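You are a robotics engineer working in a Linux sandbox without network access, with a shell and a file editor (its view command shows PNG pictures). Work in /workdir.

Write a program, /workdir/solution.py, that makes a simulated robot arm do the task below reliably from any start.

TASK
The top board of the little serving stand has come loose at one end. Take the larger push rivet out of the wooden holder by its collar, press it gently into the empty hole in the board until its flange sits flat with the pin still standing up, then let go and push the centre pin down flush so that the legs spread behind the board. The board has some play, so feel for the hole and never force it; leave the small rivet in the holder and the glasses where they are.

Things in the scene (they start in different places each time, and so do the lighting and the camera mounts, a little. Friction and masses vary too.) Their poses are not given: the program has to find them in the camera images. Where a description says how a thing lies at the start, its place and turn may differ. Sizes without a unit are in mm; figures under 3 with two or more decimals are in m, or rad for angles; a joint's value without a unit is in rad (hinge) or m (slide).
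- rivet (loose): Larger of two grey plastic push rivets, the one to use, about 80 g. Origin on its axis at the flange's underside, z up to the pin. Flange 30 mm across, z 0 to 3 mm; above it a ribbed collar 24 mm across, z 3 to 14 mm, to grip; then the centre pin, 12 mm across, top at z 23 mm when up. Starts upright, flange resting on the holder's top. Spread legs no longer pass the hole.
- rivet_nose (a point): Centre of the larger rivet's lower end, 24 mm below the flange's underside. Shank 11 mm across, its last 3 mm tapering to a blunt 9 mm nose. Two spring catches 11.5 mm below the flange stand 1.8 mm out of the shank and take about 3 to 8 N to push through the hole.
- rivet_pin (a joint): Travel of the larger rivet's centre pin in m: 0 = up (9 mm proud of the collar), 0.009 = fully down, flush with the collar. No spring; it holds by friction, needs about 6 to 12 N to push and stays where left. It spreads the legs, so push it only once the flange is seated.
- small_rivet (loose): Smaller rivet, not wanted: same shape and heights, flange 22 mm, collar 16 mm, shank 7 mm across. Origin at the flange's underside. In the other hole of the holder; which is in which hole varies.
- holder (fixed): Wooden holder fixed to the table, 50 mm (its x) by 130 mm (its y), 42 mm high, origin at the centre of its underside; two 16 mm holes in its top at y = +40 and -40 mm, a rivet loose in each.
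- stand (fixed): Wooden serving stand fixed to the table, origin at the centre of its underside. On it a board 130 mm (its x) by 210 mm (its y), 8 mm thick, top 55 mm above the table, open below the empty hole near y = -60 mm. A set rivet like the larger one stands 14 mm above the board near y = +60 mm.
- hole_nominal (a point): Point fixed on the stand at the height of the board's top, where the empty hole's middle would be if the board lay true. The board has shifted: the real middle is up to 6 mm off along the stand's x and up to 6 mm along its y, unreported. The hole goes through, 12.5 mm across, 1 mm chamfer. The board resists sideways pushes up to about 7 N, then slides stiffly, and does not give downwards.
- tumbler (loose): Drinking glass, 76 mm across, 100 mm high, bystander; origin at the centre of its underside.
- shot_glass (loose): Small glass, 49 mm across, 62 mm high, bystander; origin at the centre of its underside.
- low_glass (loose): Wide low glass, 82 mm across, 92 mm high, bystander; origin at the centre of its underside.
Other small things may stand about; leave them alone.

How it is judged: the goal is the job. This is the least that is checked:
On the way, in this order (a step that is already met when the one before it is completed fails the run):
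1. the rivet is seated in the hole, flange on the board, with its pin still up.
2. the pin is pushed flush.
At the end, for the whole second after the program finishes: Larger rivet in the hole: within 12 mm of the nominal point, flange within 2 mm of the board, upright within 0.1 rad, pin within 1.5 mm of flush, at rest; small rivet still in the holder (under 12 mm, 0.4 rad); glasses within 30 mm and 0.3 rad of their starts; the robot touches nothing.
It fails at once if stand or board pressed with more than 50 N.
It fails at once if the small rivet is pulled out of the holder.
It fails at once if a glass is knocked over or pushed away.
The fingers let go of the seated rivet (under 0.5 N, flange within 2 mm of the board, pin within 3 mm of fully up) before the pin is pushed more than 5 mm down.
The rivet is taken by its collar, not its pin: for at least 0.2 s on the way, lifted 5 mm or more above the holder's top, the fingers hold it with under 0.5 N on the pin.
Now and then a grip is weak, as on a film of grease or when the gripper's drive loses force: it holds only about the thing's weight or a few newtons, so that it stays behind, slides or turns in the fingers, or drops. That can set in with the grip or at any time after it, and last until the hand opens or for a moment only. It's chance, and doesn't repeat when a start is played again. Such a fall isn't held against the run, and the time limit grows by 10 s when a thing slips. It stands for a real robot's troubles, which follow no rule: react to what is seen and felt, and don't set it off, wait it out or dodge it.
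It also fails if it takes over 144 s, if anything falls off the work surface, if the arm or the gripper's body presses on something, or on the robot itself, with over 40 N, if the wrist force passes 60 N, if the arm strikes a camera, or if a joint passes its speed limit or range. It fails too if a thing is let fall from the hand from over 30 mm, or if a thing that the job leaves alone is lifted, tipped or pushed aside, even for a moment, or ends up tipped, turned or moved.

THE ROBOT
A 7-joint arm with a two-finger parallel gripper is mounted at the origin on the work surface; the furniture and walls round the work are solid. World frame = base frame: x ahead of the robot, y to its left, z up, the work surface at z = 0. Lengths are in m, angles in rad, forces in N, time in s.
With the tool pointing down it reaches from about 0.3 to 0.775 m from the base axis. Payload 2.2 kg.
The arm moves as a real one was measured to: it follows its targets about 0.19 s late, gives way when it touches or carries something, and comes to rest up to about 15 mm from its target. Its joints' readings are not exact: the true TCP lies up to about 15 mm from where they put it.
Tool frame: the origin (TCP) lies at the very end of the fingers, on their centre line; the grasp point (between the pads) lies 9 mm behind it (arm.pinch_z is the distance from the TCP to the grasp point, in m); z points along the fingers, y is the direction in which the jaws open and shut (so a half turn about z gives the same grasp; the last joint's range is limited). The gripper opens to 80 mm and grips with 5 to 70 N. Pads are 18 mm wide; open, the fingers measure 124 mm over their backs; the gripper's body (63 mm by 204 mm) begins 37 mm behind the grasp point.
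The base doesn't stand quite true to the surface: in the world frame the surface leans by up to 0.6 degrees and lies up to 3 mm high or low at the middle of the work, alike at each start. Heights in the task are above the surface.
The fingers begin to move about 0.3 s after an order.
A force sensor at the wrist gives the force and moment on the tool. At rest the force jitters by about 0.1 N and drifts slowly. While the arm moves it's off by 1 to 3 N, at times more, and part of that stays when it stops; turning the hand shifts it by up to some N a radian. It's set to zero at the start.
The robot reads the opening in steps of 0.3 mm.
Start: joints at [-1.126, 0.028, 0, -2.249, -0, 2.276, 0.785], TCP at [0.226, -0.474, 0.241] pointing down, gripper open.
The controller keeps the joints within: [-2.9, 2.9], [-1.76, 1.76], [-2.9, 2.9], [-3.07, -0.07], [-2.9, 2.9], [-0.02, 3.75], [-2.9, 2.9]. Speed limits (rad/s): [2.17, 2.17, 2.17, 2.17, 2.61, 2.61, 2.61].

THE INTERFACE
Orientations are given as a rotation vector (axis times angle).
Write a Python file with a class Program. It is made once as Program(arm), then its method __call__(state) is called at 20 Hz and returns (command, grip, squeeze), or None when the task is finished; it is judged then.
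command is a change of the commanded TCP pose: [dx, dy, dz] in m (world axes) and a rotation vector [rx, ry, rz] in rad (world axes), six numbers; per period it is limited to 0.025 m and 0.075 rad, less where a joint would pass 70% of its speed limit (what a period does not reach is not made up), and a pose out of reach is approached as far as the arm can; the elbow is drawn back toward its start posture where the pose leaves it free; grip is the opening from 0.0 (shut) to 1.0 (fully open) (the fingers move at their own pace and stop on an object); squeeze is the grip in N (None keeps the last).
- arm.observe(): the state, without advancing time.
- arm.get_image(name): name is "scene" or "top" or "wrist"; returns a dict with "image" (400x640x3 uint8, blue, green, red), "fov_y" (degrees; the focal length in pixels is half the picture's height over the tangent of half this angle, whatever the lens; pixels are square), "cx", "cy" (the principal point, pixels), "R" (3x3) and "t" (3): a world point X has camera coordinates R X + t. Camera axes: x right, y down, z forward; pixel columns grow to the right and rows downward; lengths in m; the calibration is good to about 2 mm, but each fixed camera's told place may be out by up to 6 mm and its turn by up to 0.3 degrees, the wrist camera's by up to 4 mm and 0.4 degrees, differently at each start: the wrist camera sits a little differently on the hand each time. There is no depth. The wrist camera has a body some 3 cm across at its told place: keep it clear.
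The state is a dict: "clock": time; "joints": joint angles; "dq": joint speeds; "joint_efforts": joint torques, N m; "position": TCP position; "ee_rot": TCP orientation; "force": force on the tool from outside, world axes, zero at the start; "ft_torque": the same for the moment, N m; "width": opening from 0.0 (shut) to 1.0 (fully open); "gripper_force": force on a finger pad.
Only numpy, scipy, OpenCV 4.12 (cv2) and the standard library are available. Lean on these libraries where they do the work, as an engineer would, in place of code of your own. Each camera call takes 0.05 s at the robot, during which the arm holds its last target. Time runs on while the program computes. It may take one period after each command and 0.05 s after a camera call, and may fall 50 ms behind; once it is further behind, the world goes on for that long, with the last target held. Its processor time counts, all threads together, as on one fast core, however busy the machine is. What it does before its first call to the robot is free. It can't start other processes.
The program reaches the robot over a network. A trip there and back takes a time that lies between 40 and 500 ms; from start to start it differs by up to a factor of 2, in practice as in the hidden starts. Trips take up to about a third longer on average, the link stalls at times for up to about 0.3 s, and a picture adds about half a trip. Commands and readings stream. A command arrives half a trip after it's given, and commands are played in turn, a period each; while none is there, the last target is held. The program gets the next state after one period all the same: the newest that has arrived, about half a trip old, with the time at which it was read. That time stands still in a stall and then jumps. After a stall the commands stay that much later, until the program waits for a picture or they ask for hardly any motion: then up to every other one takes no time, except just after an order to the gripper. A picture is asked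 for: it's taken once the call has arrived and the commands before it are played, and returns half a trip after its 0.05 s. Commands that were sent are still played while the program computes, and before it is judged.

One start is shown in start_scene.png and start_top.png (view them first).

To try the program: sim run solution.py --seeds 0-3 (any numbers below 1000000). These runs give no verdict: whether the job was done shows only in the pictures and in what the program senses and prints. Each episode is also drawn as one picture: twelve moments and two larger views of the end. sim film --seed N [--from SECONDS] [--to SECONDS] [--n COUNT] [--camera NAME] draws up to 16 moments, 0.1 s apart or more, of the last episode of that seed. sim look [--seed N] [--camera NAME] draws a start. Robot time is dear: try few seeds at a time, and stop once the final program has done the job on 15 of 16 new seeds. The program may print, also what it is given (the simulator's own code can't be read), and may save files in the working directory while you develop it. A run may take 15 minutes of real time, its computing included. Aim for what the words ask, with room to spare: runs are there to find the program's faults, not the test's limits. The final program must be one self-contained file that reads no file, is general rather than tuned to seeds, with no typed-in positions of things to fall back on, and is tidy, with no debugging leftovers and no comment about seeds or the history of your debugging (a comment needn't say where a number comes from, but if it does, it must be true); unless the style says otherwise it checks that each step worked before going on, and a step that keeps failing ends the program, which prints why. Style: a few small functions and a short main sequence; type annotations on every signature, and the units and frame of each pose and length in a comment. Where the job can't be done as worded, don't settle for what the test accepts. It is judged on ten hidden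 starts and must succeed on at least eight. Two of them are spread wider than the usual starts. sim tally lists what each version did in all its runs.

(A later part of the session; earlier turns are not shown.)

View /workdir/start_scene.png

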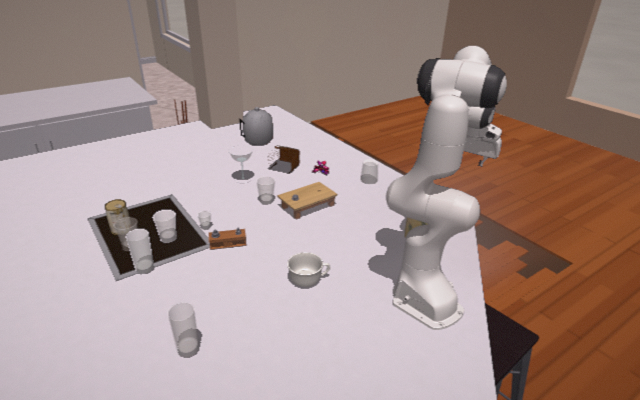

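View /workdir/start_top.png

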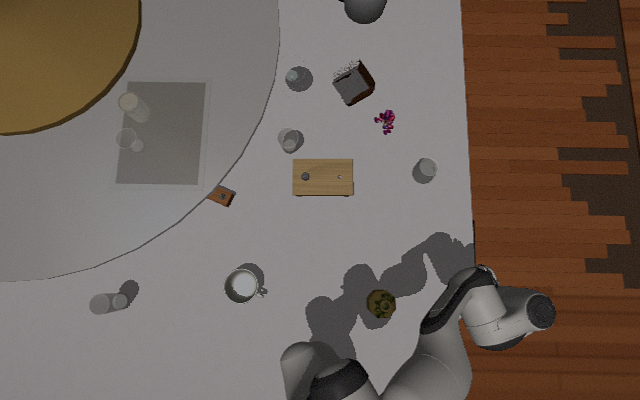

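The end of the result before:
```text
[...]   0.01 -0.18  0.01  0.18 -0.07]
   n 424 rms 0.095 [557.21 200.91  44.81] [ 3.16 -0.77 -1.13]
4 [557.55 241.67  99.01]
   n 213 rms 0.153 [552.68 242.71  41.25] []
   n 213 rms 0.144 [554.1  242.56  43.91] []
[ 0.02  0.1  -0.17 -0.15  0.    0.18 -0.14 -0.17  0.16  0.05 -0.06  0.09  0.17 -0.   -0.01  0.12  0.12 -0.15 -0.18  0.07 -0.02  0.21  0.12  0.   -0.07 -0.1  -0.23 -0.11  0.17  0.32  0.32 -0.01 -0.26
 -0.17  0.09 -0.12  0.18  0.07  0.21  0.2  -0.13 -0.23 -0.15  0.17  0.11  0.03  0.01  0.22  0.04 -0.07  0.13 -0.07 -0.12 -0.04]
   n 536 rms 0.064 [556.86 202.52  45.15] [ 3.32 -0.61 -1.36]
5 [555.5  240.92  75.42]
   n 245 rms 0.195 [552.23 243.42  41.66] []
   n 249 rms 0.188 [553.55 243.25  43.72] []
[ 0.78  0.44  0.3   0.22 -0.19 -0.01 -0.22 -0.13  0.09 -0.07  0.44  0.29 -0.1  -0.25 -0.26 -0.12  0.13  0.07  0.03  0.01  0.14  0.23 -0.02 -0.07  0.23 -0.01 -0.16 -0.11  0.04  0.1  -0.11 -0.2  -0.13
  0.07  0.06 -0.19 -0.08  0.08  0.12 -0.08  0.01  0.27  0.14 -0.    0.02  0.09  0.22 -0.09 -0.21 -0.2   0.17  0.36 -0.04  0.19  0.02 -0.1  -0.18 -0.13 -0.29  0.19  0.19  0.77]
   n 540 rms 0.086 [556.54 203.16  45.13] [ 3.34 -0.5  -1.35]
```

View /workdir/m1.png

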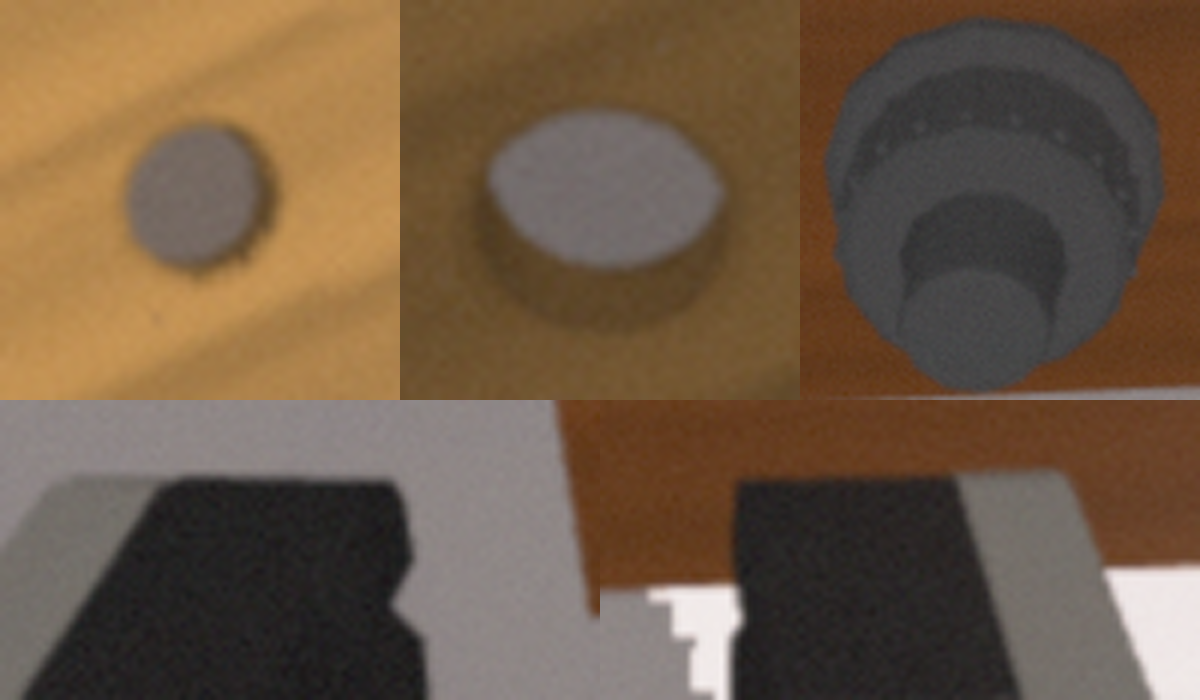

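```bash
cd /workdir; cat > solution.py <<'E'
"""Set the larger push rivet in the stand's board and push its pin flush.

Lengths are in m, angles in rad, forces in N. "World" is the base frame as the
joint readings give it. The wrist camera measures in that same frame, so the
readings' error drops out near the place where a picture is taken.
"""
from dataclasses import dataclass
from typing import Any, Callable, Generator, Optional

import cv2
import numpy as np
from scipy.ndimage import map_coordinates
from scipy.optimize import least_squares
from scipy.spatial.transform import Rotation

Array = np.ndarray
Steps = Generator[Array, None, Any]  # yields one TCP pose change (world) per period
Shape = Callable[[Array, Array, Array], Array]  # (eye, rays, pose) -> m outside the outline

PERIOD = 0.05  # s
UP = np.array([0.0, 0.0, 1.0])  # world
TOOL_DOWN = Rotation.from_rotvec([np.pi, 0.0, 0.0])  # world; jaws along y, camera ahead
REACH = (0.28, 0.80)  # m from the base axis
CARRY_Z = 0.15  # m, world; TCP height at which the rivet's nose clears the glasses
FULL_OPENING = 0.080  # m
WORK_OPENING = 0.044  # m
PAD_HALF = 0.00875  # m, along tool x

STAND = np.array([0.130, 0.210, 0.055])  # m, own frame
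HOLDER = np.array([0.050, 0.130, 0.042])  # m, own frame
HOLE_RADIUS, BOARD_THICKNESS, CHAMFER = 0.00625, 0.008, 0.001  # m
# Rivet, in m; heights are along its axis from the flange's underside.
NOSE_Z, FLANGE_TOP, GRIP_Z, COLLAR_TOP, PIN_TOP = -0.024, 0.003, 0.005, 0.014, 0.023
FLANGE_RADIUS, COLLAR_RADIUS, PIN_RADIUS, SHANK_RADIUS, NOSE_RADIUS = 0.015, 0.012, 0.006, 0.0055, 0.0045
FACET = 0.0003  # m by which the faceted flange and collar look thinner than they are

SQUEEZE, TOUCH_FORCE, SEAT_FORCE, PIN_FORCE = 40.0, 3.0, 13.0, 18.0  # N


class Failure(Exception):
    """A step did not work; the text says why."""


# ---------------------------------------------------------------- seeing

@dataclass
class Picture:
    image: Array  # blue, green, red
    eye: Array  # camera centre; m, world
    matrix: Array  # maps a world direction to homogeneous pixels

    def project(self, points: Array) -> Array:
        """Pixels of points (m, world)."""
        seen = (points - self.eye) @ self.matrix.T
        return seen[..., :2] / seen[..., 2:]

    def rays(self, pixels: Array) -> Array:
        """World directions through pixels."""
        return np.c_[pixels, np.ones(len(pixels))] @ np.linalg.inv(self.matrix).T

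    def on_level(self, pixels: Array, z: float) -> Array:
        """x, y (m, world) of pixels taken to lie at height z (m, world)."""
        return crossing(self.eye, self.rays(pixels), z)


def crossing(eye: Array, rays: Array, z: float) -> Array:
    """x, y (m) where rays from eye (m) pass height z (m), all in one frame."""
    return eye[:2] + rays[:, :2] * (z - eye[2]) / rays[:, 2:]


def wood(image: Array) -> tuple[Array, Array]:
    """Red-minus-blue picture, and the mask of what is wood-coloured in light or shade."""
    smooth = cv2.GaussianBlur(image.astype(np.float32), (0, 0), 0.8)
    warmth = smooth[..., 2] - smooth[..., 0]
    return warmth, (warmth > 0.13 * (smooth.sum(axis=2) + 20)).astype(np.uint8)


def wood_edges(image: Array) -> Array:
    """Sub-pixel points on all borders of wood."""
    warmth, mask = wood(image)
    contours, _ = cv2.findContours(mask, cv2.RETR_LIST, cv2.CHAIN_APPROX_NONE)
    points = np.vstack([np.empty((0, 2), int)] + [c[:, 0] for c in contours if len(c) > 20])
    points = points[((points > 3) & (points < np.array(mask.shape[::-1]) - 4)).all(axis=1)]
    slope = np.dstack(np.gradient(cv2.GaussianBlur(mask.astype(np.float32), (0, 0), 2))[::-1])
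    inward = slope[points[:, 1], points[:, 0]]
    inward /= np.linalg.norm(inward, axis=1, keepdims=True) + 1e-9
    along = np.arange(-4, 3.1, 0.5)  # pixels
    samples = points[:, None] + along[:, None] * inward[:, None]
    rise = np.diff(map_coordinates(warmth, [samples[..., 1], samples[..., 0]], order=1), axis=1)
    rise = np.maximum(rise - 0.4 * rise.max(axis=1, keepdims=True), 0) + 1e-9
    return points + inward * (rise @ (along[1:] - 0.25) / rise.sum(axis=1))[:, None]


def board_shape(eye: Array, rays: Array, pose: Array) -> Array:
    """Pose: middle of the board's top (m, world), then yaw and two tilts (rad)."""
    turn = Rotation.from_euler("zxy", pose[3:]).as_matrix()
    return (np.abs(crossing((eye - pose[:3]) @ turn, rays @ turn, 0.0)) - STAND[:2] / 2).max(axis=1)


def hole_shape(eye: Array, rays: Array, pose: Array) -> Array:
    """The clear view through the hole. Pose: its middle on the board's top (m, world)."""
    rims = [crossing(eye - pose, rays, -depth) for depth in (CHAMFER, BOARD_THICKNESS)]
    return np.linalg.norm(rims, axis=2).max(axis=0) - HOLE_RADIUS


def rivet_shape(pin_top: float = PIN_TOP, shank: bool = False) -> Shape:
    """The upright larger rivet with its pin at pin_top (m). Pose: its origin (m, world)."""
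    parts = [(FLANGE_RADIUS - FACET, 0.0, FLANGE_TOP), (COLLAR_RADIUS - FACET, FLANGE_TOP, COLLAR_TOP),
             (PIN_RADIUS, FLANGE_TOP, pin_top)]
    if shank:
        parts += [(SHANK_RADIUS, NOSE_Z + 0.003, 0.0), (NOSE_RADIUS, NOSE_Z, 0.0)]

    def shape(eye: Array, rays: Array, pose: Array) -> Array:
        gaps = []
        for radius, low, high in parts:
            start = crossing(eye - pose, rays, low)
            run = crossing(eye - pose, rays, high) - start
            share = np.clip(-(start * run).sum(axis=1) / ((run * run).sum(axis=1) + 1e-15), 0, 1)
            gaps.append(np.linalg.norm(start + share[:, None] * run, axis=1) - radius)
        return np.min(gaps, axis=0)
    return shape


def fit(picture: Picture, shape: Shape, guess: Array, keep_height: bool = False) -> tuple[Array, float]:
    """Fit a shape to the wood's borders, from a guessed pose (m and rad, world).

    Returns the pose and the length of outline (m) that lies on it.
    """
    rays, pose = picture.rays(wood_edges(picture.image)), np.array(guess, float)
    free = np.delete(np.arange(len(pose)), [2] if keep_height else [])

    def misfit(values: Array, near: Array) -> Array:  # pixels
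        pose[free] = values
        return shape(picture.eye, near, pose) / pixel_size()

    def pixel_size() -> float:  # m at the shape
        return picture.matrix[2] @ (pose[:3] - picture.eye) / np.linalg.norm(np.cross(*picture.matrix[1:]))

    for gate in (0.005, 0.002, 0.0008):  # m
        near = rays[np.abs(shape(picture.eye, rays, pose)) < gate]
        if len(near) < 15:
            return np.array(guess, float), 0.0
        pose[free] = least_squares(misfit, pose[free], args=(near,), loss="cauchy", x_scale=1e-3,
                                   f_scale=0.3 * gate / pixel_size(), max_nfev=25).x
    return pose, float((np.abs(misfit(pose[free], rays)) < 1.2).sum() * pixel_size())


def locate(pictures: list[Picture], size: Array, name: str) -> Array:
    """Rough middle of the top (m, world) of the wooden box of this size (m)."""
    corners = (np.indices((2, 2, 2)).reshape(3, -1).T - [0.5, 0.5, 0.0]) * size  # m, own frame
    best, place = 0.45, None
    for picture in pictures:
        count, labels, stats, middles = cv2.connectedComponentsWithStats(wood(picture.image)[1])
        for i, xy in enumerate(picture.on_level(middles, size[2] / 2)):
            area = stats[i, cv2.CC_STAT_AREA]
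            if i == 0 or area < 150 or not REACH[0] < np.linalg.norm(xy) < REACH[1]:
                continue
            blob = cv2.convexHull(np.argwhere(labels == i)[:, ::-1].astype(np.float32))
            for yaw in np.linspace(0, np.pi, 18, endpoint=False):
                box = Rotation.from_rotvec(yaw * UP).apply(corners) + [*xy, 0.0]
                outline = cv2.convexHull(picture.project(box).astype(np.float32))
                shared = cv2.intersectConvexConvex(blob, outline)[0]
                overlap = shared / (cv2.contourArea(blob) + cv2.contourArea(outline) - shared)
                if overlap > best:
                    best, place = overlap, np.array([*xy, size[2]])
    if place is None:
        raise Failure(f"the {name} is not to be seen")
    return place


def wooden_top(picture: Picture, place: Array) -> tuple[Array, list[tuple[float, Array]]]:
    """Outline (x, y in m, world) of the wood at place (m, world), and the grey spots
    in it as (diameter in m, middle in m, world), the smallest first."""
    contours, tree = cv2.findContours(wood(picture.image)[1], cv2.RETR_CCOMP, cv2.CHAIN_APPROX_NONE)
    pixel = tuple(picture.project(place))
    outer = [i for i, c in enumerate(contours) if tree[0, i, 3] < 0 and cv2.contourArea(c) > 3000]
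    if not outer:
        raise Failure("the wrist camera sees no wood")
    nearest = max(outer, key=lambda i: cv2.pointPolygonTest(contours[i], pixel, True))
    outlines = [picture.on_level(c[:, 0], place[2]).astype(np.float32) for c in contours]
    spots = [(2 * np.sqrt(cv2.contourArea(o) / np.pi), np.array([*o.mean(axis=0), place[2]]))
             for o, link in zip(outlines, tree[0]) if link[3] == nearest]
    return outlines[nearest], sorted((s for s in spots if s[0] > 0.007), key=lambda s: s[0])


def find_hole(picture: Picture, stand: Array) -> Array:
    """Middle of the empty hole on the board's top (m, world), given the stand's rough place."""
    outline, spots = wooden_top(picture, stand)
    middle, sides, angle = cv2.minAreaRect(outline)
    yaw = np.radians(angle) + (np.pi / 2 if sides[0] > sides[1] else 0.0)
    scale = STAND[1] / max(sides)
    guess = picture.eye + scale * (np.array([*middle, stand[2]]) - picture.eye)
    board, length = fit(picture, board_shape, np.r_[guess, yaw, 0.0, 0.0])
    if length < 0.3 or not spots or spots[0][0] > 0.02:
        raise Failure("the board and its empty hole are not recognised")
    normal = Rotation.from_euler("zxy", board[3:]).apply(UP)
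    ray = spots[0][1] - picture.eye
    return picture.eye + ray * (normal @ (board[:3] - picture.eye)) / (normal @ ray)


def find_rivet(picture: Picture, holder: Array) -> Array:
    """Origin (m, world) of the larger rivet, given the holder's rough place (m, world)."""
    spots = wooden_top(picture, holder)[1]
    if len(spots) < 2:
        raise Failure("two rivets are not to be seen in the holder")
    return measure_rivet(picture, spots[-1][1])


def measure_rivet(picture: Picture, guess: Array) -> Array:
    """Origin (m, world) of the larger rivet standing near guess (m, world)."""
    rivet, length = fit(picture, rivet_shape(), guess)
    if length < 0.04 or np.linalg.norm(rivet - guess) > 0.03:
        raise Failure("the larger rivet is not where it should be")
    return rivet


def mount_error(picture: Picture, tcp: Array, turn: Rotation, opening: float) -> Array:
    """True minus told place of the wrist camera (m, tool frame), from the dark pads'
    front inner corners. tcp (m) and turn are in the world; opening is in m."""
    shade = np.log(cv2.cvtColor(picture.image, cv2.COLOR_BGR2GRAY).astype(np.float32) + 10)
    corners = tcp + turn.apply([[PAD_HALF, side * opening / 2, 0.0] for side in (-1, 1)])
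    half, search, found = 7, 24, []  # pixels
    for (u, v), pad in zip(picture.project(corners).astype(int), (slice(0, half), slice(half, None))):
        pattern = np.ones((2 * half, 2 * half), np.float32)
        pattern[half:, pad] = 0
        window = shade[v - search - half:v + search + half, u - search - half:u + search + half]
        at = cv2.minMaxLoc(cv2.matchTemplate(window, pattern, cv2.TM_CCOEFF))[3]
        found.append(np.array([u, v]) + at - search - 0.5)
    shift = least_squares(lambda s: (picture.project(corners - s) - found).ravel(), np.zeros(3), x_scale=1e-3)
    if np.linalg.norm(shift.x) > 0.008 or np.abs(shift.fun).max() > 2:
        raise Failure("the fingertips are not recognised in the wrist picture")
    return turn.inv().apply(shift.x)


# ---------------------------------------------------------------- moving

class Robot:
    """The arm's readings, its commanded pose and the basic motions."""

    def __init__(self, arm: Any) -> None:
        self.arm = arm
        self.state = arm.observe()
        self.target = self.tcp  # commanded TCP; m, world
        self.target_turn = self.turn  # commanded orientation, world
        self.opening_order = FULL_OPENING  # m
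        self.mount = np.zeros(3)  # correction of the wrist camera's place; m, tool frame
        self.velocity = np.zeros(3)  # m/s, world
        self.raw_force = np.zeros(3)  # N, world, smoothed
        self.tare = np.zeros(3)  # N, world

    @property
    def tcp(self) -> Array:  # m, world
        return np.array(self.state["position"], float)

    @property
    def turn(self) -> Rotation:  # world
        return Rotation.from_rotvec(self.state["ee_rot"])

    @property
    def opening(self) -> float:  # m
        return self.state["width"] * FULL_OPENING

    @property
    def force(self) -> Array:  # N, world
        return self.raw_force - self.tare

    def update(self, state: dict) -> None:
        elapsed = state["clock"] - self.state["clock"]
        if elapsed > 0.01:
            self.velocity += 0.5 * ((state["position"] - self.tcp) / elapsed - self.velocity)
            self.raw_force += 0.5 * (state["force"] - self.raw_force)
            self.state = state

    def look(self, camera: str = "wrist") -> Picture:
        shot = self.arm.get_image(camera)
        self.update(self.arm.observe())
        focal = shot["image"].shape[0] / 2 / np.tan(np.radians(shot["fov_y"]) / 2)  # pixels
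        lens = np.array([[focal, 0, shot["cx"]], [0, focal, shot["cy"]], [0, 0, 1]])
        eye = -shot["R"].T @ shot["t"] + (self.turn.apply(self.mount) if camera == "wrist" else 0.0)
        return Picture(shot["image"], eye, lens @ shot["R"])

    def nudge(self, shift: Array, spin: Array = np.zeros(3)) -> Array:
        """One period's command: shift (m) and spin (rad), both in the world."""
        self.target = self.target + shift
        return np.r_[shift, spin]

    def wait(self, seconds: float) -> Steps:
        for _ in range(round(seconds / PERIOD)):
            yield np.zeros(6)

    def rest(self) -> Steps:
        """Wait until the commands under way are played and the arm stands still."""
        yield from self.wait(0.7)
        for _ in range(40):
            if np.linalg.norm(self.velocity) < 0.002:
                break
            yield np.zeros(6)

    def glide(self, goal: Array, speed: float = 0.2) -> Steps:
        """Lead the target to goal (m, world) at a mean speed in m/s, the tool pointing down."""
        way, spin = goal - self.target, (TOOL_DOWN * self.target_turn.inv()).as_rotvec()
        seconds = 0.4 + max(np.linalg.norm(way) / speed, np.linalg.norm(spin) / 0.6)
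        self.target_turn = TOOL_DOWN
        for share in np.diff(-np.cos(np.linspace(0, np.pi, round(seconds / PERIOD) + 1)) / 2):
            yield self.nudge(share * way, share * spin)

    def travel(self, goal: Array) -> Steps:
        """Go to goal (m, world) above the glasses and come to rest."""
        if self.target[2] < CARRY_Z - 0.01:
            yield from self.glide(np.r_[self.target[:2], CARRY_Z], 0.1)
        yield from self.glide(np.r_[goal[:2], max(goal[2], CARRY_Z)])
        if goal[2] < CARRY_Z:
            yield from self.glide(goal, 0.1)
        yield from self.rest()

    def correction(self, goal: Array) -> Array:
        """One period's shift (m, world) that works the TCP through the joints' friction to goal."""
        error = goal - self.tcp - 0.45 * self.velocity
        size = np.maximum(np.abs(error) - 0.0002, 0.0)
        return np.sign(error) * np.minimum(0.05 * np.sqrt(size), 3.0 * size) * PERIOD

    def approach(self, goal: Array, tolerance: float) -> Steps:
        """Bring the TCP to within tolerance (m) of the nearby goal (m, world), touching nothing."""
        self.tare = self.raw_force.copy()
        yield from self.glide(self.target + goal - self.tcp, 0.03)
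        yield from self.wait(0.5)
        for _ in range(120):
            error = (goal - self.tcp) * [1, 1, 0.7]
            if self.force[2] > 2 * TOUCH_FORCE:
                raise Failure("the hand met something on its way down")
            if np.abs(error).max() < tolerance and np.linalg.norm(self.velocity) < 0.002:
                return
            yield self.nudge(self.correction(goal))

    def press(self, goal: Array, force: float, speed: float = 0.008) -> Steps:
        """Go down to goal (m, world) at speed (m/s) until it is reached or the force (N) is met.

        In free air the TCP is held over the goal; in contact it gives way sideways.
        """
        for _ in range(300):
            if self.force[2] > force or self.tcp[2] < goal[2]:
                return
            sideways = self.force[:2]
            if np.linalg.norm(sideways) > 1.5:
                shift = np.clip(0.0006 * sideways, -0.004, 0.004) * PERIOD
                goal = np.r_[self.tcp[:2], goal[2]]
            else:
                shift = self.correction(goal)[:2]
            slow = np.clip((force - self.force[2]) / 6, 0.4, 1.0)
            yield self.nudge(np.r_[shift, -slow * speed * PERIOD])

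    def unload(self) -> Steps:
        """Ease off until the hand hardly pushes in any direction."""
        for _ in range(80):
            excess = self.force - 1.5 * UP
            if np.abs(excess).max() < 1.5:
                return
            yield self.nudge(np.clip(0.001 * excess, -0.01, 0.01) * PERIOD)

    def set_jaws(self, opening: float) -> Steps:
        """Order an opening (m) and wait until the fingers have stopped."""
        self.opening_order = opening
        yield from self.wait(1.0)
        for _ in range(12):
            before = self.opening
            yield from self.wait(0.25)
            if abs(self.opening - before) < 0.0004:
                return


# ---------------------------------------------------------------- the job

def survey(robot: Robot) -> Steps:
    """Returns the hole's middle and the larger rivet's origin (m, world)."""
    pictures = [robot.look("top"), robot.look("scene")]
    stand, holder = locate(pictures, STAND, "stand"), locate(pictures, HOLDER, "holder")
    yield from robot.travel(stand + [-0.015, 0.0, 0.21])
    picture = robot.look()
    robot.mount = mount_error(picture, robot.tcp, robot.turn, robot.opening)
    picture.eye += robot.turn.apply(robot.mount)
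    hole = find_hole(picture, stand)
    robot.opening_order = WORK_OPENING
    yield from robot.travel(holder + [-0.025, 0.0, 0.135])
    return hole, find_rivet(robot.look(), holder)


def pick(robot: Robot, rivet: Array) -> Steps:
    """Take the rivet standing at rivet (m, world) by its collar and lift it."""
    yield from robot.travel(rivet + 0.045 * UP)
    rivet = measure_rivet(robot.look(), rivet)
    yield from robot.approach(rivet + GRIP_Z * UP, 0.001)
    yield from robot.set_jaws(0.0)
    if abs(robot.opening - 2 * COLLAR_RADIUS) > 0.002:
        raise Failure("the fingers did not close on the collar")
    return robot.turn.inv().apply(rivet - robot.tcp)


def seat(robot: Robot, hole: Array, held: Array) -> Steps:
    """Press the rivet, its origin at held (m, tool frame), into hole (m, world)."""
    yield from robot.travel(hole + 0.06 * UP)
    picture = robot.look()
    hole, length = fit(picture, hole_shape, hole, keep_height=True)
    rivet, length2 = fit(picture, rivet_shape(shank=True), robot.tcp + robot.turn.apply(held))
    print("hole", hole, length, "held", held, robot.turn.inv().apply(rivet - robot.tcp), length2)
    seated = hole + robot.tcp - rivet
    yield from robot.approach(seated + (0.005 - NOSE_Z) * UP, 0.0006)
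    print("aim", seated, robot.tcp - seated, robot.state["clock"])
    yield from robot.press(seated + 0.017 * UP, TOUCH_FORCE)
    print("in", robot.tcp - seated, robot.force, robot.state["clock"])
    if robot.tcp[2] - seated[2] > 0.019:
        raise Failure("missed the hole")
    yield from robot.press(np.r_[robot.tcp[:2], seated[2] - 0.01], SEAT_FORCE)
    yield from robot.wait(0.5)
    print("seated", robot.tcp - seated, robot.force, robot.state["clock"])
    yield from robot.unload()
    yield from robot.set_jaws(WORK_OPENING)
    return hole


def push_pin(robot: Robot, hole: Array) -> Steps:
    yield from robot.glide(np.r_[robot.target[:2], hole[2] + 0.05], 0.06)
    yield from robot.rest()
    picture = robot.look()
    rivet = measure_rivet(picture, hole)
    print("rivet", rivet - hole)
    yield from robot.set_jaws(0.0)
    yield from robot.approach(np.r_[rivet[:2], hole[2] + PIN_TOP + 0.005], 0.001)
    yield from robot.press(rivet, TOUCH_FORCE)
    print("pin touch", robot.tcp - hole, robot.force, robot.state["clock"])
    yield from robot.press(rivet, PIN_FORCE)
    yield from robot.wait(0.5)
    print("pin down", robot.tcp - hole, robot.force, robot.state["clock"])
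    yield from robot.glide(np.r_[robot.target[:2], hole[2] + 0.05], 0.06)
    yield from robot.set_jaws(WORK_OPENING)
    picture = robot.look()


def job(robot: Robot) -> Steps:
    hole, rivet = yield from survey(robot)
    print("survey", hole, rivet, robot.mount)
    held = yield from pick(robot, rivet)
    hole = yield from seat(robot, hole, held)
    yield from push_pin(robot, hole)


class Program:
    def __init__(self, arm: Any) -> None:
        self.robot = Robot(arm)
        self.steps = job(self.robot)

    def __call__(self, state: dict) -> Optional[tuple[Array, float, float]]:
        self.robot.update(state)
        try:
            return next(self.steps), self.robot.opening_order / FULL_OPENING, SQUEEZE
        except StopIteration:
            return None
        except Failure as why:
            print(f"Stopped: {why}.")
            return None
E
cat > devtail.py <<'E'

import pickle, traceback
np.set_printoptions(precision=4,suppress=True,linewidth=200)
_P=Program; _look=Robot.look; _log=[]; _pics=[]
def _l(self,camera='wrist'):
    p=_look(self,camera); _pics.append((camera,p.image,p.eye.copy(),p.matrix,self.state,self.mount.copy())); return p
Robot.look=_l
class Program(_P):
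    def __call__(s,st):
        try: r=_P.__call__(s,st)
        except Exception: print(traceback.format_exc()); r=None
        g=s.steps; names=[]
        while g is not None and hasattr(g,'gi_code'): names.append(g.gi_code.co_name); g=g.gi_yieldfrom
        _log.append((st,s.robot.target.copy(),s.robot.force.copy(),'/'.join(names[1:])))
        if r is None:
            tag='%04d'%(int(abs(_pics[0][2][0])*1e7)%10000); print('tag',tag)
            pickle.dump((_log,_pics),open(f'd/r{tag}.pkl','wb'))
        return r
E
cat > run.sh <<'E'
cat solution.py devtail.py > dev.py; sim run dev.py --seeds $1
E
cat > t3.py <<'E'
import pickle,cv2,numpy as np,solution as S
log,ims=pickle.load(open('d/ex1.pkl','rb'))
def P(shot,img):
    f=200/np.tan(np.radians(shot['fov_y'])/2); return S.Picture(img,-shot['R'].T@shot['t'],np.array([[f,0,shot['cx']],[0,f,shot['cy']],[0,0,1]])@shot['R'])
out=[];out2=[]
for s in range(10,40):
    ps=[P(ims[1][1],cv2.imread(f'looks/top_{s}.png')),P(ims[0][1],cv2.imread(f'looks/scene_{s}.png'))]
    r=[]
    for sz in (S.STAND,S.HOLDER):
        for pp in (ps,ps[:1],ps[1:]):
            try: r.append(str(np.round(S.locate(pp,sz,'')[:2]*1e3)))
            except S.Failure: r.append('-'*11)
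    print(s,*r)
    out.append(S.wood(ps[1].image)[1][120:290,150:430]*255)
cv2.imwrite('m1.png',np.vstack([np.hstack(out[5*i:5*i+5]) for i in range(6)]))
log,ims=pickle.load(open('d/ex2.pkl','rb'))
for n,im,st in ims:
    try: print(S.mount_error(P(im,im['image']),st['position'],S.Rotation.from_rotvec(st['ee_rot']),st['width']*.08))
    except S.Failure as e: print(e)
print(S.find_hole(P(ims[0][1],ims[0][1]['image']),np.array([.585,-.1,.055])))
print(S.find_rivet(P(ims[3][1],ims[3][1]['image']),np.array([.54,.21,.042])))
E
python3 t3.py
```

View /workdir/m1.png

```text
10 [572. -93.] [572. -93.] [ 607. -101.] [435. 136.] [435. 136.] [467. 140.]
11 [ 566. -143.] [ 566. -143.] [ 629. -132.] [584. 337.] [533. 317.] [584. 337.]
12 [ 485. -150.] [ 485. -150.] [ 549. -131.] [565. 104.] [565. 104.] [597. 149.]
13 [500.  20.] [500.  20.] [541.  56.] [410. 375.] [385. 326.] [410. 375.]
14 [646. -73.] [646. -73.] [681. -52.] [478. 304.] [478. 304.] [690. -58.]
15 [589.  34.] ----------- [589.  34.] [452. 151.] [452. 151.] [470. 188.]
16 [458. -84.] [458. -84.] [494. -40.] [642. 212.] [642. 212.] [668. 269.]
17 [ 632. -168.] [ 632. -168.] [ 662. -156.] [551. 250.] [539. 230.] [551. 250.]
18 [469. -50.] [469. -50.] [491. -25.] [581. 364.] [605. 295.] [581. 364.]
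19 [ 540. -142.] [ 540. -142.] [ 565. -118.] [420. 334.] [409. 296.] [420. 334.]
20 [ 592. -170.] [ 592. -170.] [ 631. -177.] [572. 289.] [555. 264.] [572. 289.]
21 [ 588. -147.] [ 588. -147.] [ 657. -162.] [536. 223.] [494. 227.] [536. 223.]
22 [ 596. -107.] ----------- [ 596. -107.] [480. 177.] [480. 177.] [ 605. -114.]
23 [ 635. -103.] [ 635. -103.] [ 701. -120.] [482. 208.] [482. 208.] [513. 212.]
24 [464. -10.] ----------- [464. -10.] [591. 162.] [591. 162.] [565. 222.]
25 [ 592. -137.] [ 592. -137.] [ 586. -124.] [407. 252.] [428. 242.] [407. 252.]
26 [ 446. -238.] [ 446. -238.] [ 512. -193.] [581. 236.] [581. 236.] [596. 277.]
27 [ 530. -101.] [ 530. -101.] [ 573. -109.] [525. 187.] [505. 180.] [525. 187.]
28 [694. -13.] [694. -13.] [742. -32.] [444. 342.] [444. 342.] [752. -39.]
29 [599. -41.] [599. -41.] [629.  18.] [446.  86.] [446.  86.] [454. 144.]
30 [685. -69.] [ 637. -104.] [685. -69.] [524. 215.] [501. 175.] [524. 215.]
31 [ 618. -123.] [ 618. -123.] [ 675. -153.] [546. 257.] [546. 257.] [ 685. -160.]
32 [494. -14.] ----------- [494. -14.] [475. -61.] [475. -61.] -----------
33 [ 569. -126.] [ 569. -126.] [663. -94.] [578. 255.] [578. 255.] [ 673. -101.]
34 [533.  33.] ----------- [533.  33.] [497. 280.] [497. 280.] [541.  27.]
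35 [ 698. -158.] ----------- [ 698. -158.] [567. 318.] [524. 283.] [567. 318.]
36 [ 440. -127.] [ 440. -127.] [518. -76.] [543. 218.] [505. 154.] [543. 218.]
37 [ 573. -230.] [ 573. -230.] [ 613. -207.] [457. 248.] [457. 248.] [ 622. -215.]
38 [587.   2.] ----------- [587.   2.] [585. 286.] [585. 286.] [581. 336.]
39 [ 633. -189.] [ 633. -189.] [ 704. -189.] [ 713. -197.] [ 193. -224.] [ 713. -197.]
[0.00316176 0.00349176 0.00091825]
[0.00295692 0.00337418 0.00076898]
[0.00310147 0.0032653  0.0007627 ]
[0.00302143 0.00338392 0.00083353]
[0.00215877 0.00307113 0.0018426 ]
[0.00296778 0.00325657 0.0007235 ]
[ 0.62014446 -0.16893285  0.05828643]
[0.55485449 0.24091225 0.04411666]
```

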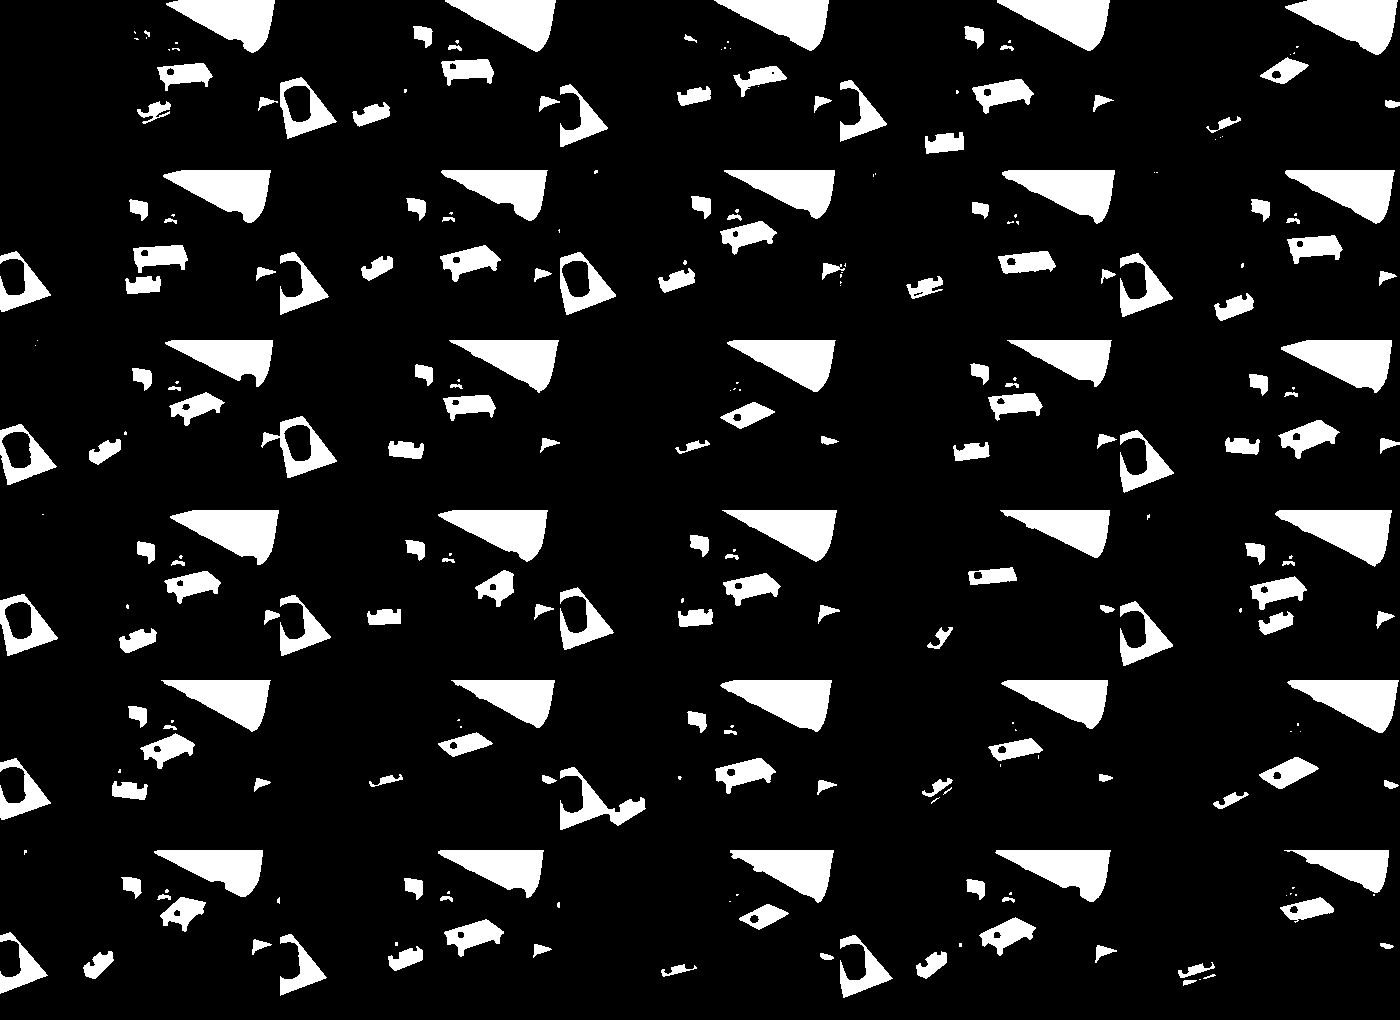

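```bash
cd /workdir; cat > t4.py <<'E'
import cv2,numpy as np
def ch(img):
    s=cv2.GaussianBlur(img.astype(np.float32),(0,0),.8)
    px=s[::4,::4].reshape(-1,3); g=px[(np.ptp(px,axis=1)<.25*px.max(1))]; g=g[g[:,1]>=np.median(g[:,1])]; white=np.median(g,0)
    s=s/white; w=s[...,2]-s[...,0]; return w/(s.sum(2)+.5),white
for c,(y0,y1,x0,x1) in (('top',(80,280,190,470)),('scene',(120,290,150,430))):
    im=[]
    for s in range(10,40):
        k,w=ch(cv2.imread(f'looks/{c}_{s}.png')); 
        im.append(cv2.applyColorMap((np.digitize(k[y0:y1,x0:x1],[.02,.04,.06,.09,.13,.18])*42).astype(np.uint8),cv2.COLORMAP_JET))
    cv2.imwrite(f'm_{c}.png',np.vstack([np.hstack(im[5*i:5*i+5]) for i in range(6)]))
E
python3 t4.py
```

View /workdir/m_scene.png

View /workdir/m_top.png

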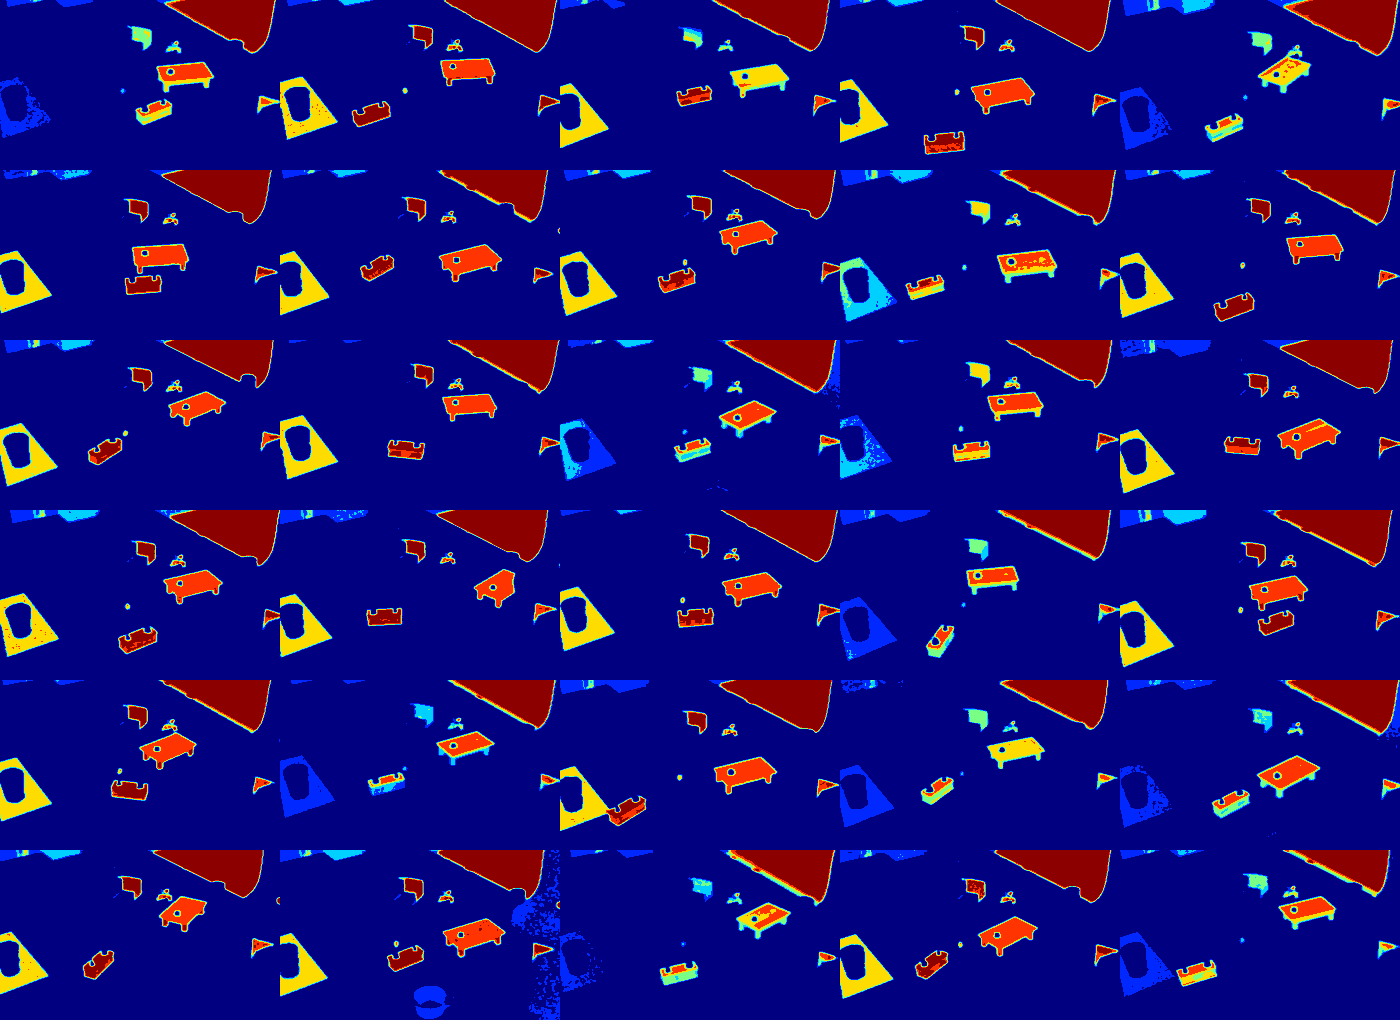

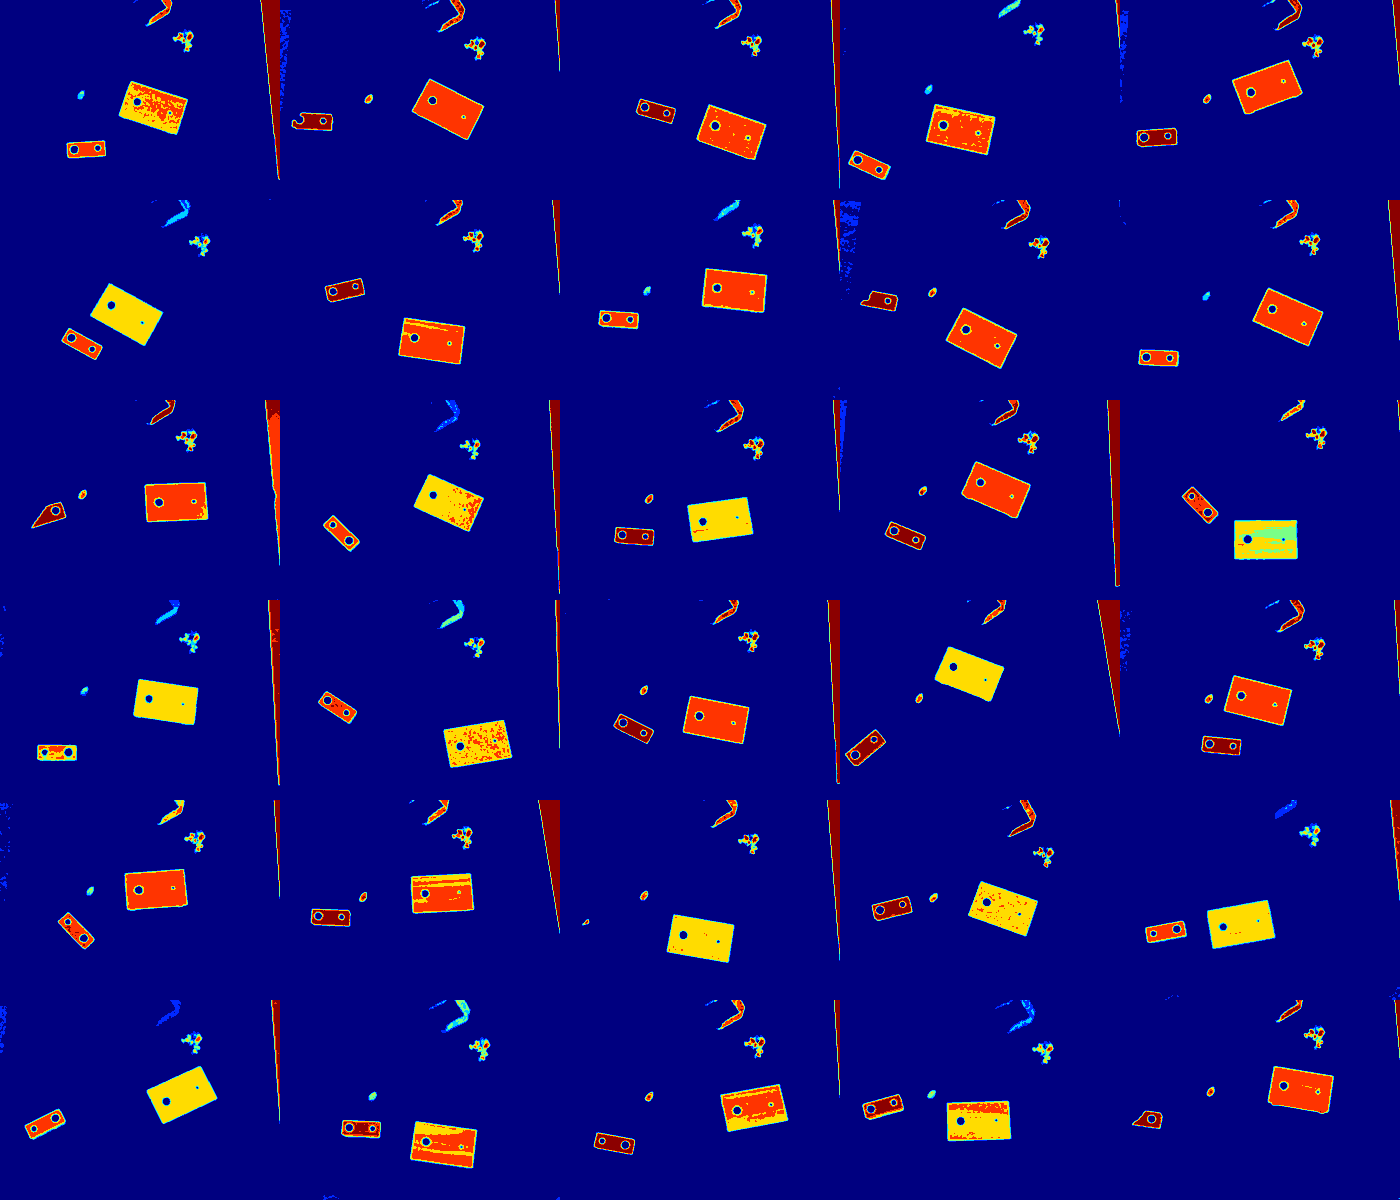

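```bash
cd /workdir; python3 - <<'E'
s=open('solution.py').read()
a=s.index('def wood(image'); b=s.index('def wood_edges')
s=s[:a]+'''def wood(image: Array, level: float = 0.045) -> tuple[Array, Array]:
    """Red minus blue with the table as white, and the mask where its share exceeds level."""
    smooth = cv2.GaussianBlur(image.astype(np.float32), (0, 0), 0.8)
    sample = smooth[::4, ::4].reshape(-1, 3)
    grey = sample[np.ptp(sample, axis=1) < 0.25 * sample.max(axis=1)]
    smooth /= np.median(grey[grey[:, 1] >= np.percentile(grey[:, 1], 70)], axis=0)
    warmth = smooth[..., 2] - smooth[..., 0]
    return warmth, (warmth > level * (smooth.sum(axis=2) + 0.5)).astype(np.uint8)


'''+s[b:]
a=s.index('def locate('); b=s.index('def wooden_top')
s=s[:a]+'''def wood_blobs(picture: Picture) -> list[Array]:
    """Convex outlines (pixels) of the wood-coloured things, cut out at several levels."""
    contours = [c for level in (0.04, 0.08, 0.13)
                for c in cv2.findContours(wood(picture.image, level)[1], cv2.RETR_EXTERNAL, cv2.CHAIN_APPROX_NONE)[0]]
    return [cv2.convexHull(c).astype(np.float32) for c in contours if 120 < cv2.contourArea(c) < 8000]


def locate(pictures: list[Picture], size: Array, name: str, taken: Array = np.zeros(3)) -> Array:
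    """Rough middle of the top (m, world) of the wooden box of this size (m), away from taken (m, world)."""
    corners = (np.indices((2, 2, 2)).reshape(3, -1).T - [0.5, 0.5, 0.0]) * size  # m, own frame
    boxes = [Rotation.from_rotvec(yaw * UP).apply(corners) for yaw in np.linspace(0, np.pi, 18, endpoint=False)]
    best, place = 0.5, None
    for picture in pictures:
        for blob in wood_blobs(picture):
            xy = picture.on_level(np.array([cv2.minAreaRect(blob)[0]]), size[2] / 2)[0]
            if not REACH[0] < np.linalg.norm(xy) < REACH[1] or np.linalg.norm(xy - taken[:2]) < 0.1:
                continue
            for box in boxes:
                outline = cv2.convexHull(picture.project(box + [*xy, 0.0]).astype(np.float32))
                shared = cv2.intersectConvexConvex(blob, outline)[0]
                overlap = shared / (cv2.contourArea(blob) + cv2.contourArea(outline) - shared)
                if overlap > best:
                    best, place = overlap, np.array([*xy, size[2]])
    if place is None:
        raise Failure(f"the {name} is not to be seen")
    return place


'''+s[b:]
s=s.replace('''    stand, holder = locate(pictures, STAND, "stand"), locate(pictures, HOLDER, "holder")
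''','''    stand = locate(pictures, STAND, "stand")
    holder = locate(pictures, HOLDER, "holder", taken=stand)
''')
open('solution.py','w').write(s)
t=open('t3.py').read().replace("S.locate(pp,sz,'')","S.locate(pp,sz,'',S.locate(ps,S.STAND,'') if sz is S.HOLDER else np.zeros(3))")
open('t3.py','w').write(t)
E
python3 t3.py; bash run.sh 1
```

```text
10 [573. -91.] [573. -91.] [593. -91.] [435. 140.] [435. 140.] [468. 144.]
11 [ 568. -140.] [ 568. -140.] [ 617. -123.] [588. 336.] [535. 325.] [588. 336.]
12 [ 486. -150.] [ 486. -150.] [ 534. -120.] [601. 146.] [567. 107.] [601. 146.]
13 [501.  22.] [501.  22.] [531.  59.] [414. 375.] [386. 330.] [414. 375.]
14 [646. -72.] [646. -72.] [665. -45.] [479. 309.] [479. 309.] [488. 333.]
15 [553.   1.] [553.   1.] [576.  42.] [454. 154.] [454. 154.] [473. 186.]
16 [459. -83.] [459. -83.] [484. -38.] [642. 214.] [642. 214.] [673. 267.]
17 [ 632. -167.] [ 632. -167.] [ 648. -154.] [554. 248.] [539. 235.] [554. 248.]
18 [470. -48.] [470. -48.] [472. -10.] [581. 362.] [609. 302.] [581. 362.]
19 [ 541. -139.] [ 541. -139.] [ 554. -111.] [423. 333.] [410. 300.] [423. 333.]
20 [ 592. -170.] [ 592. -170.] [ 618. -174.] [577. 285.] [557. 276.] [577. 285.]
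21 [ 590. -144.] [ 590. -144.] [ 645. -153.] [539. 222.] [492. 224.] [539. 222.]
22 [ 531. -113.] [ 531. -113.] [580. -95.] [523. 200.] [481. 181.] [523. 200.]
23 [ 687. -111.] [ 635. -101.] [ 687. -111.] [517. 210.] [484. 210.] [517. 210.]
24 [463. -63.] [463. -63.] [453.  -9.] [589. 161.] [589. 161.] [568. 220.]
25 [ 592. -136.] [ 592. -136.] [ 574. -121.] [410. 247.] [425. 239.] [410. 247.]
26 [ 447. -236.] [ 447. -236.] [ 493. -181.] [600. 277.] [583. 238.] [600. 277.]
27 [ 531. -100.] [ 531. -100.] [ 561. -104.] [528. 185.] [507. 183.] [528. 185.]
28 [696. -10.] [696. -10.] [715. -13.] [443. 345.] [443. 345.] [481. 354.]
29 [600. -38.] [600. -38.] [617.  21.] [447.  89.] [447.  89.] [457. 142.]
30 [ 637. -101.] [ 637. -101.] [672. -65.] [527. 213.] [500. 174.] [527. 213.]
31 [ 623. -123.] [ 623. -123.] [ 651. -140.] [547. 262.] [547. 262.] [616. 257.]
32 [468. -45.] [468. -45.] [481. -10.] [547. 446.] ----------- [547. 446.]
33 [ 570. -124.] [ 570. -124.] [642. -82.] [578. 258.] [578. 258.] [596. 306.]
34 [518.  22.] [518.  22.] [515.  43.] [497. 278.] [497. 278.] [497. 303.]
35 [ 618. -190.] [ 618. -190.] [ 690. -153.] [575. 315.] [523. 280.] [575. 315.]
36 [ 445. -122.] [ 445. -122.] [504. -73.] [545. 216.] [506. 158.] [545. 216.]
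37 [ 571. -230.] [ 571. -230.] [ 591. -188.] [458. 248.] [458. 248.] [481. 280.]
38 [528. -39.] [528. -39.] [575.   3.] [584. 289.] [584. 289.] [585. 334.]
39 [ 634. -188.] [ 634. -188.] [ 681. -171.] [567. 401.] [544. 341.] [567. 401.]
[0.00316176 0.00349176 0.00091825]
[0.00295692 0.00337418 0.00076898]
[0.00310147 0.0032653  0.0007627 ]
[0.00302143 0.00338392 0.00083353]
[0.00215877 0.00307113 0.0018426 ]
[0.00296778 0.00325657 0.0007235 ]
[ 0.62034641 -0.16898681  0.05826073]
[0.5548318  0.24094727 0.04399652]
seed 1: ran (70.84 s, 0.17 s of it while the program computed)
  peaks (forces smoothed over 0.04 s; joint_speed as a share of its limit): {'wrist_N': 23.96, 'joint_speed': 0.18}
  printed:
    survey [ 0.6232 -0.1732  0.0577] [0.5584 0.2379 0.0435] [0.0032 0.0034 0.0011]
    hole [ 0.6225 -0.1701  0.0577] 0.026609280334911774 held [0.     0.0003 0.0051] [0.0007 0.0003 0.0024] 0.027359012134283753
    aim [ 0.6219 -0.1698  0.06  ] [-0.0004 -0.      0.0298] 30.7333
    in [-0.      0.0002  0.0169] [-0.0706  0.0849  0.3502] 34.5917
    seated [ 0.0007  0.001  -0.0007] [-4.1725  2.192  13.9202] 40.6417
    rivet [-0.0013  0.0004 -0.0033]
    pin touch [-0.0013  0.0003  0.0217] [-1.1425  0.4376  3.0256] 59.8667
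    pin down [-0.0008  0.0008  0.012 ] [-7.1555  1.9343 21.2977] 65.1167
    tag 7616
seed 1 drawn, picture: /workdir/pics/film_3_1.png
1 run
```

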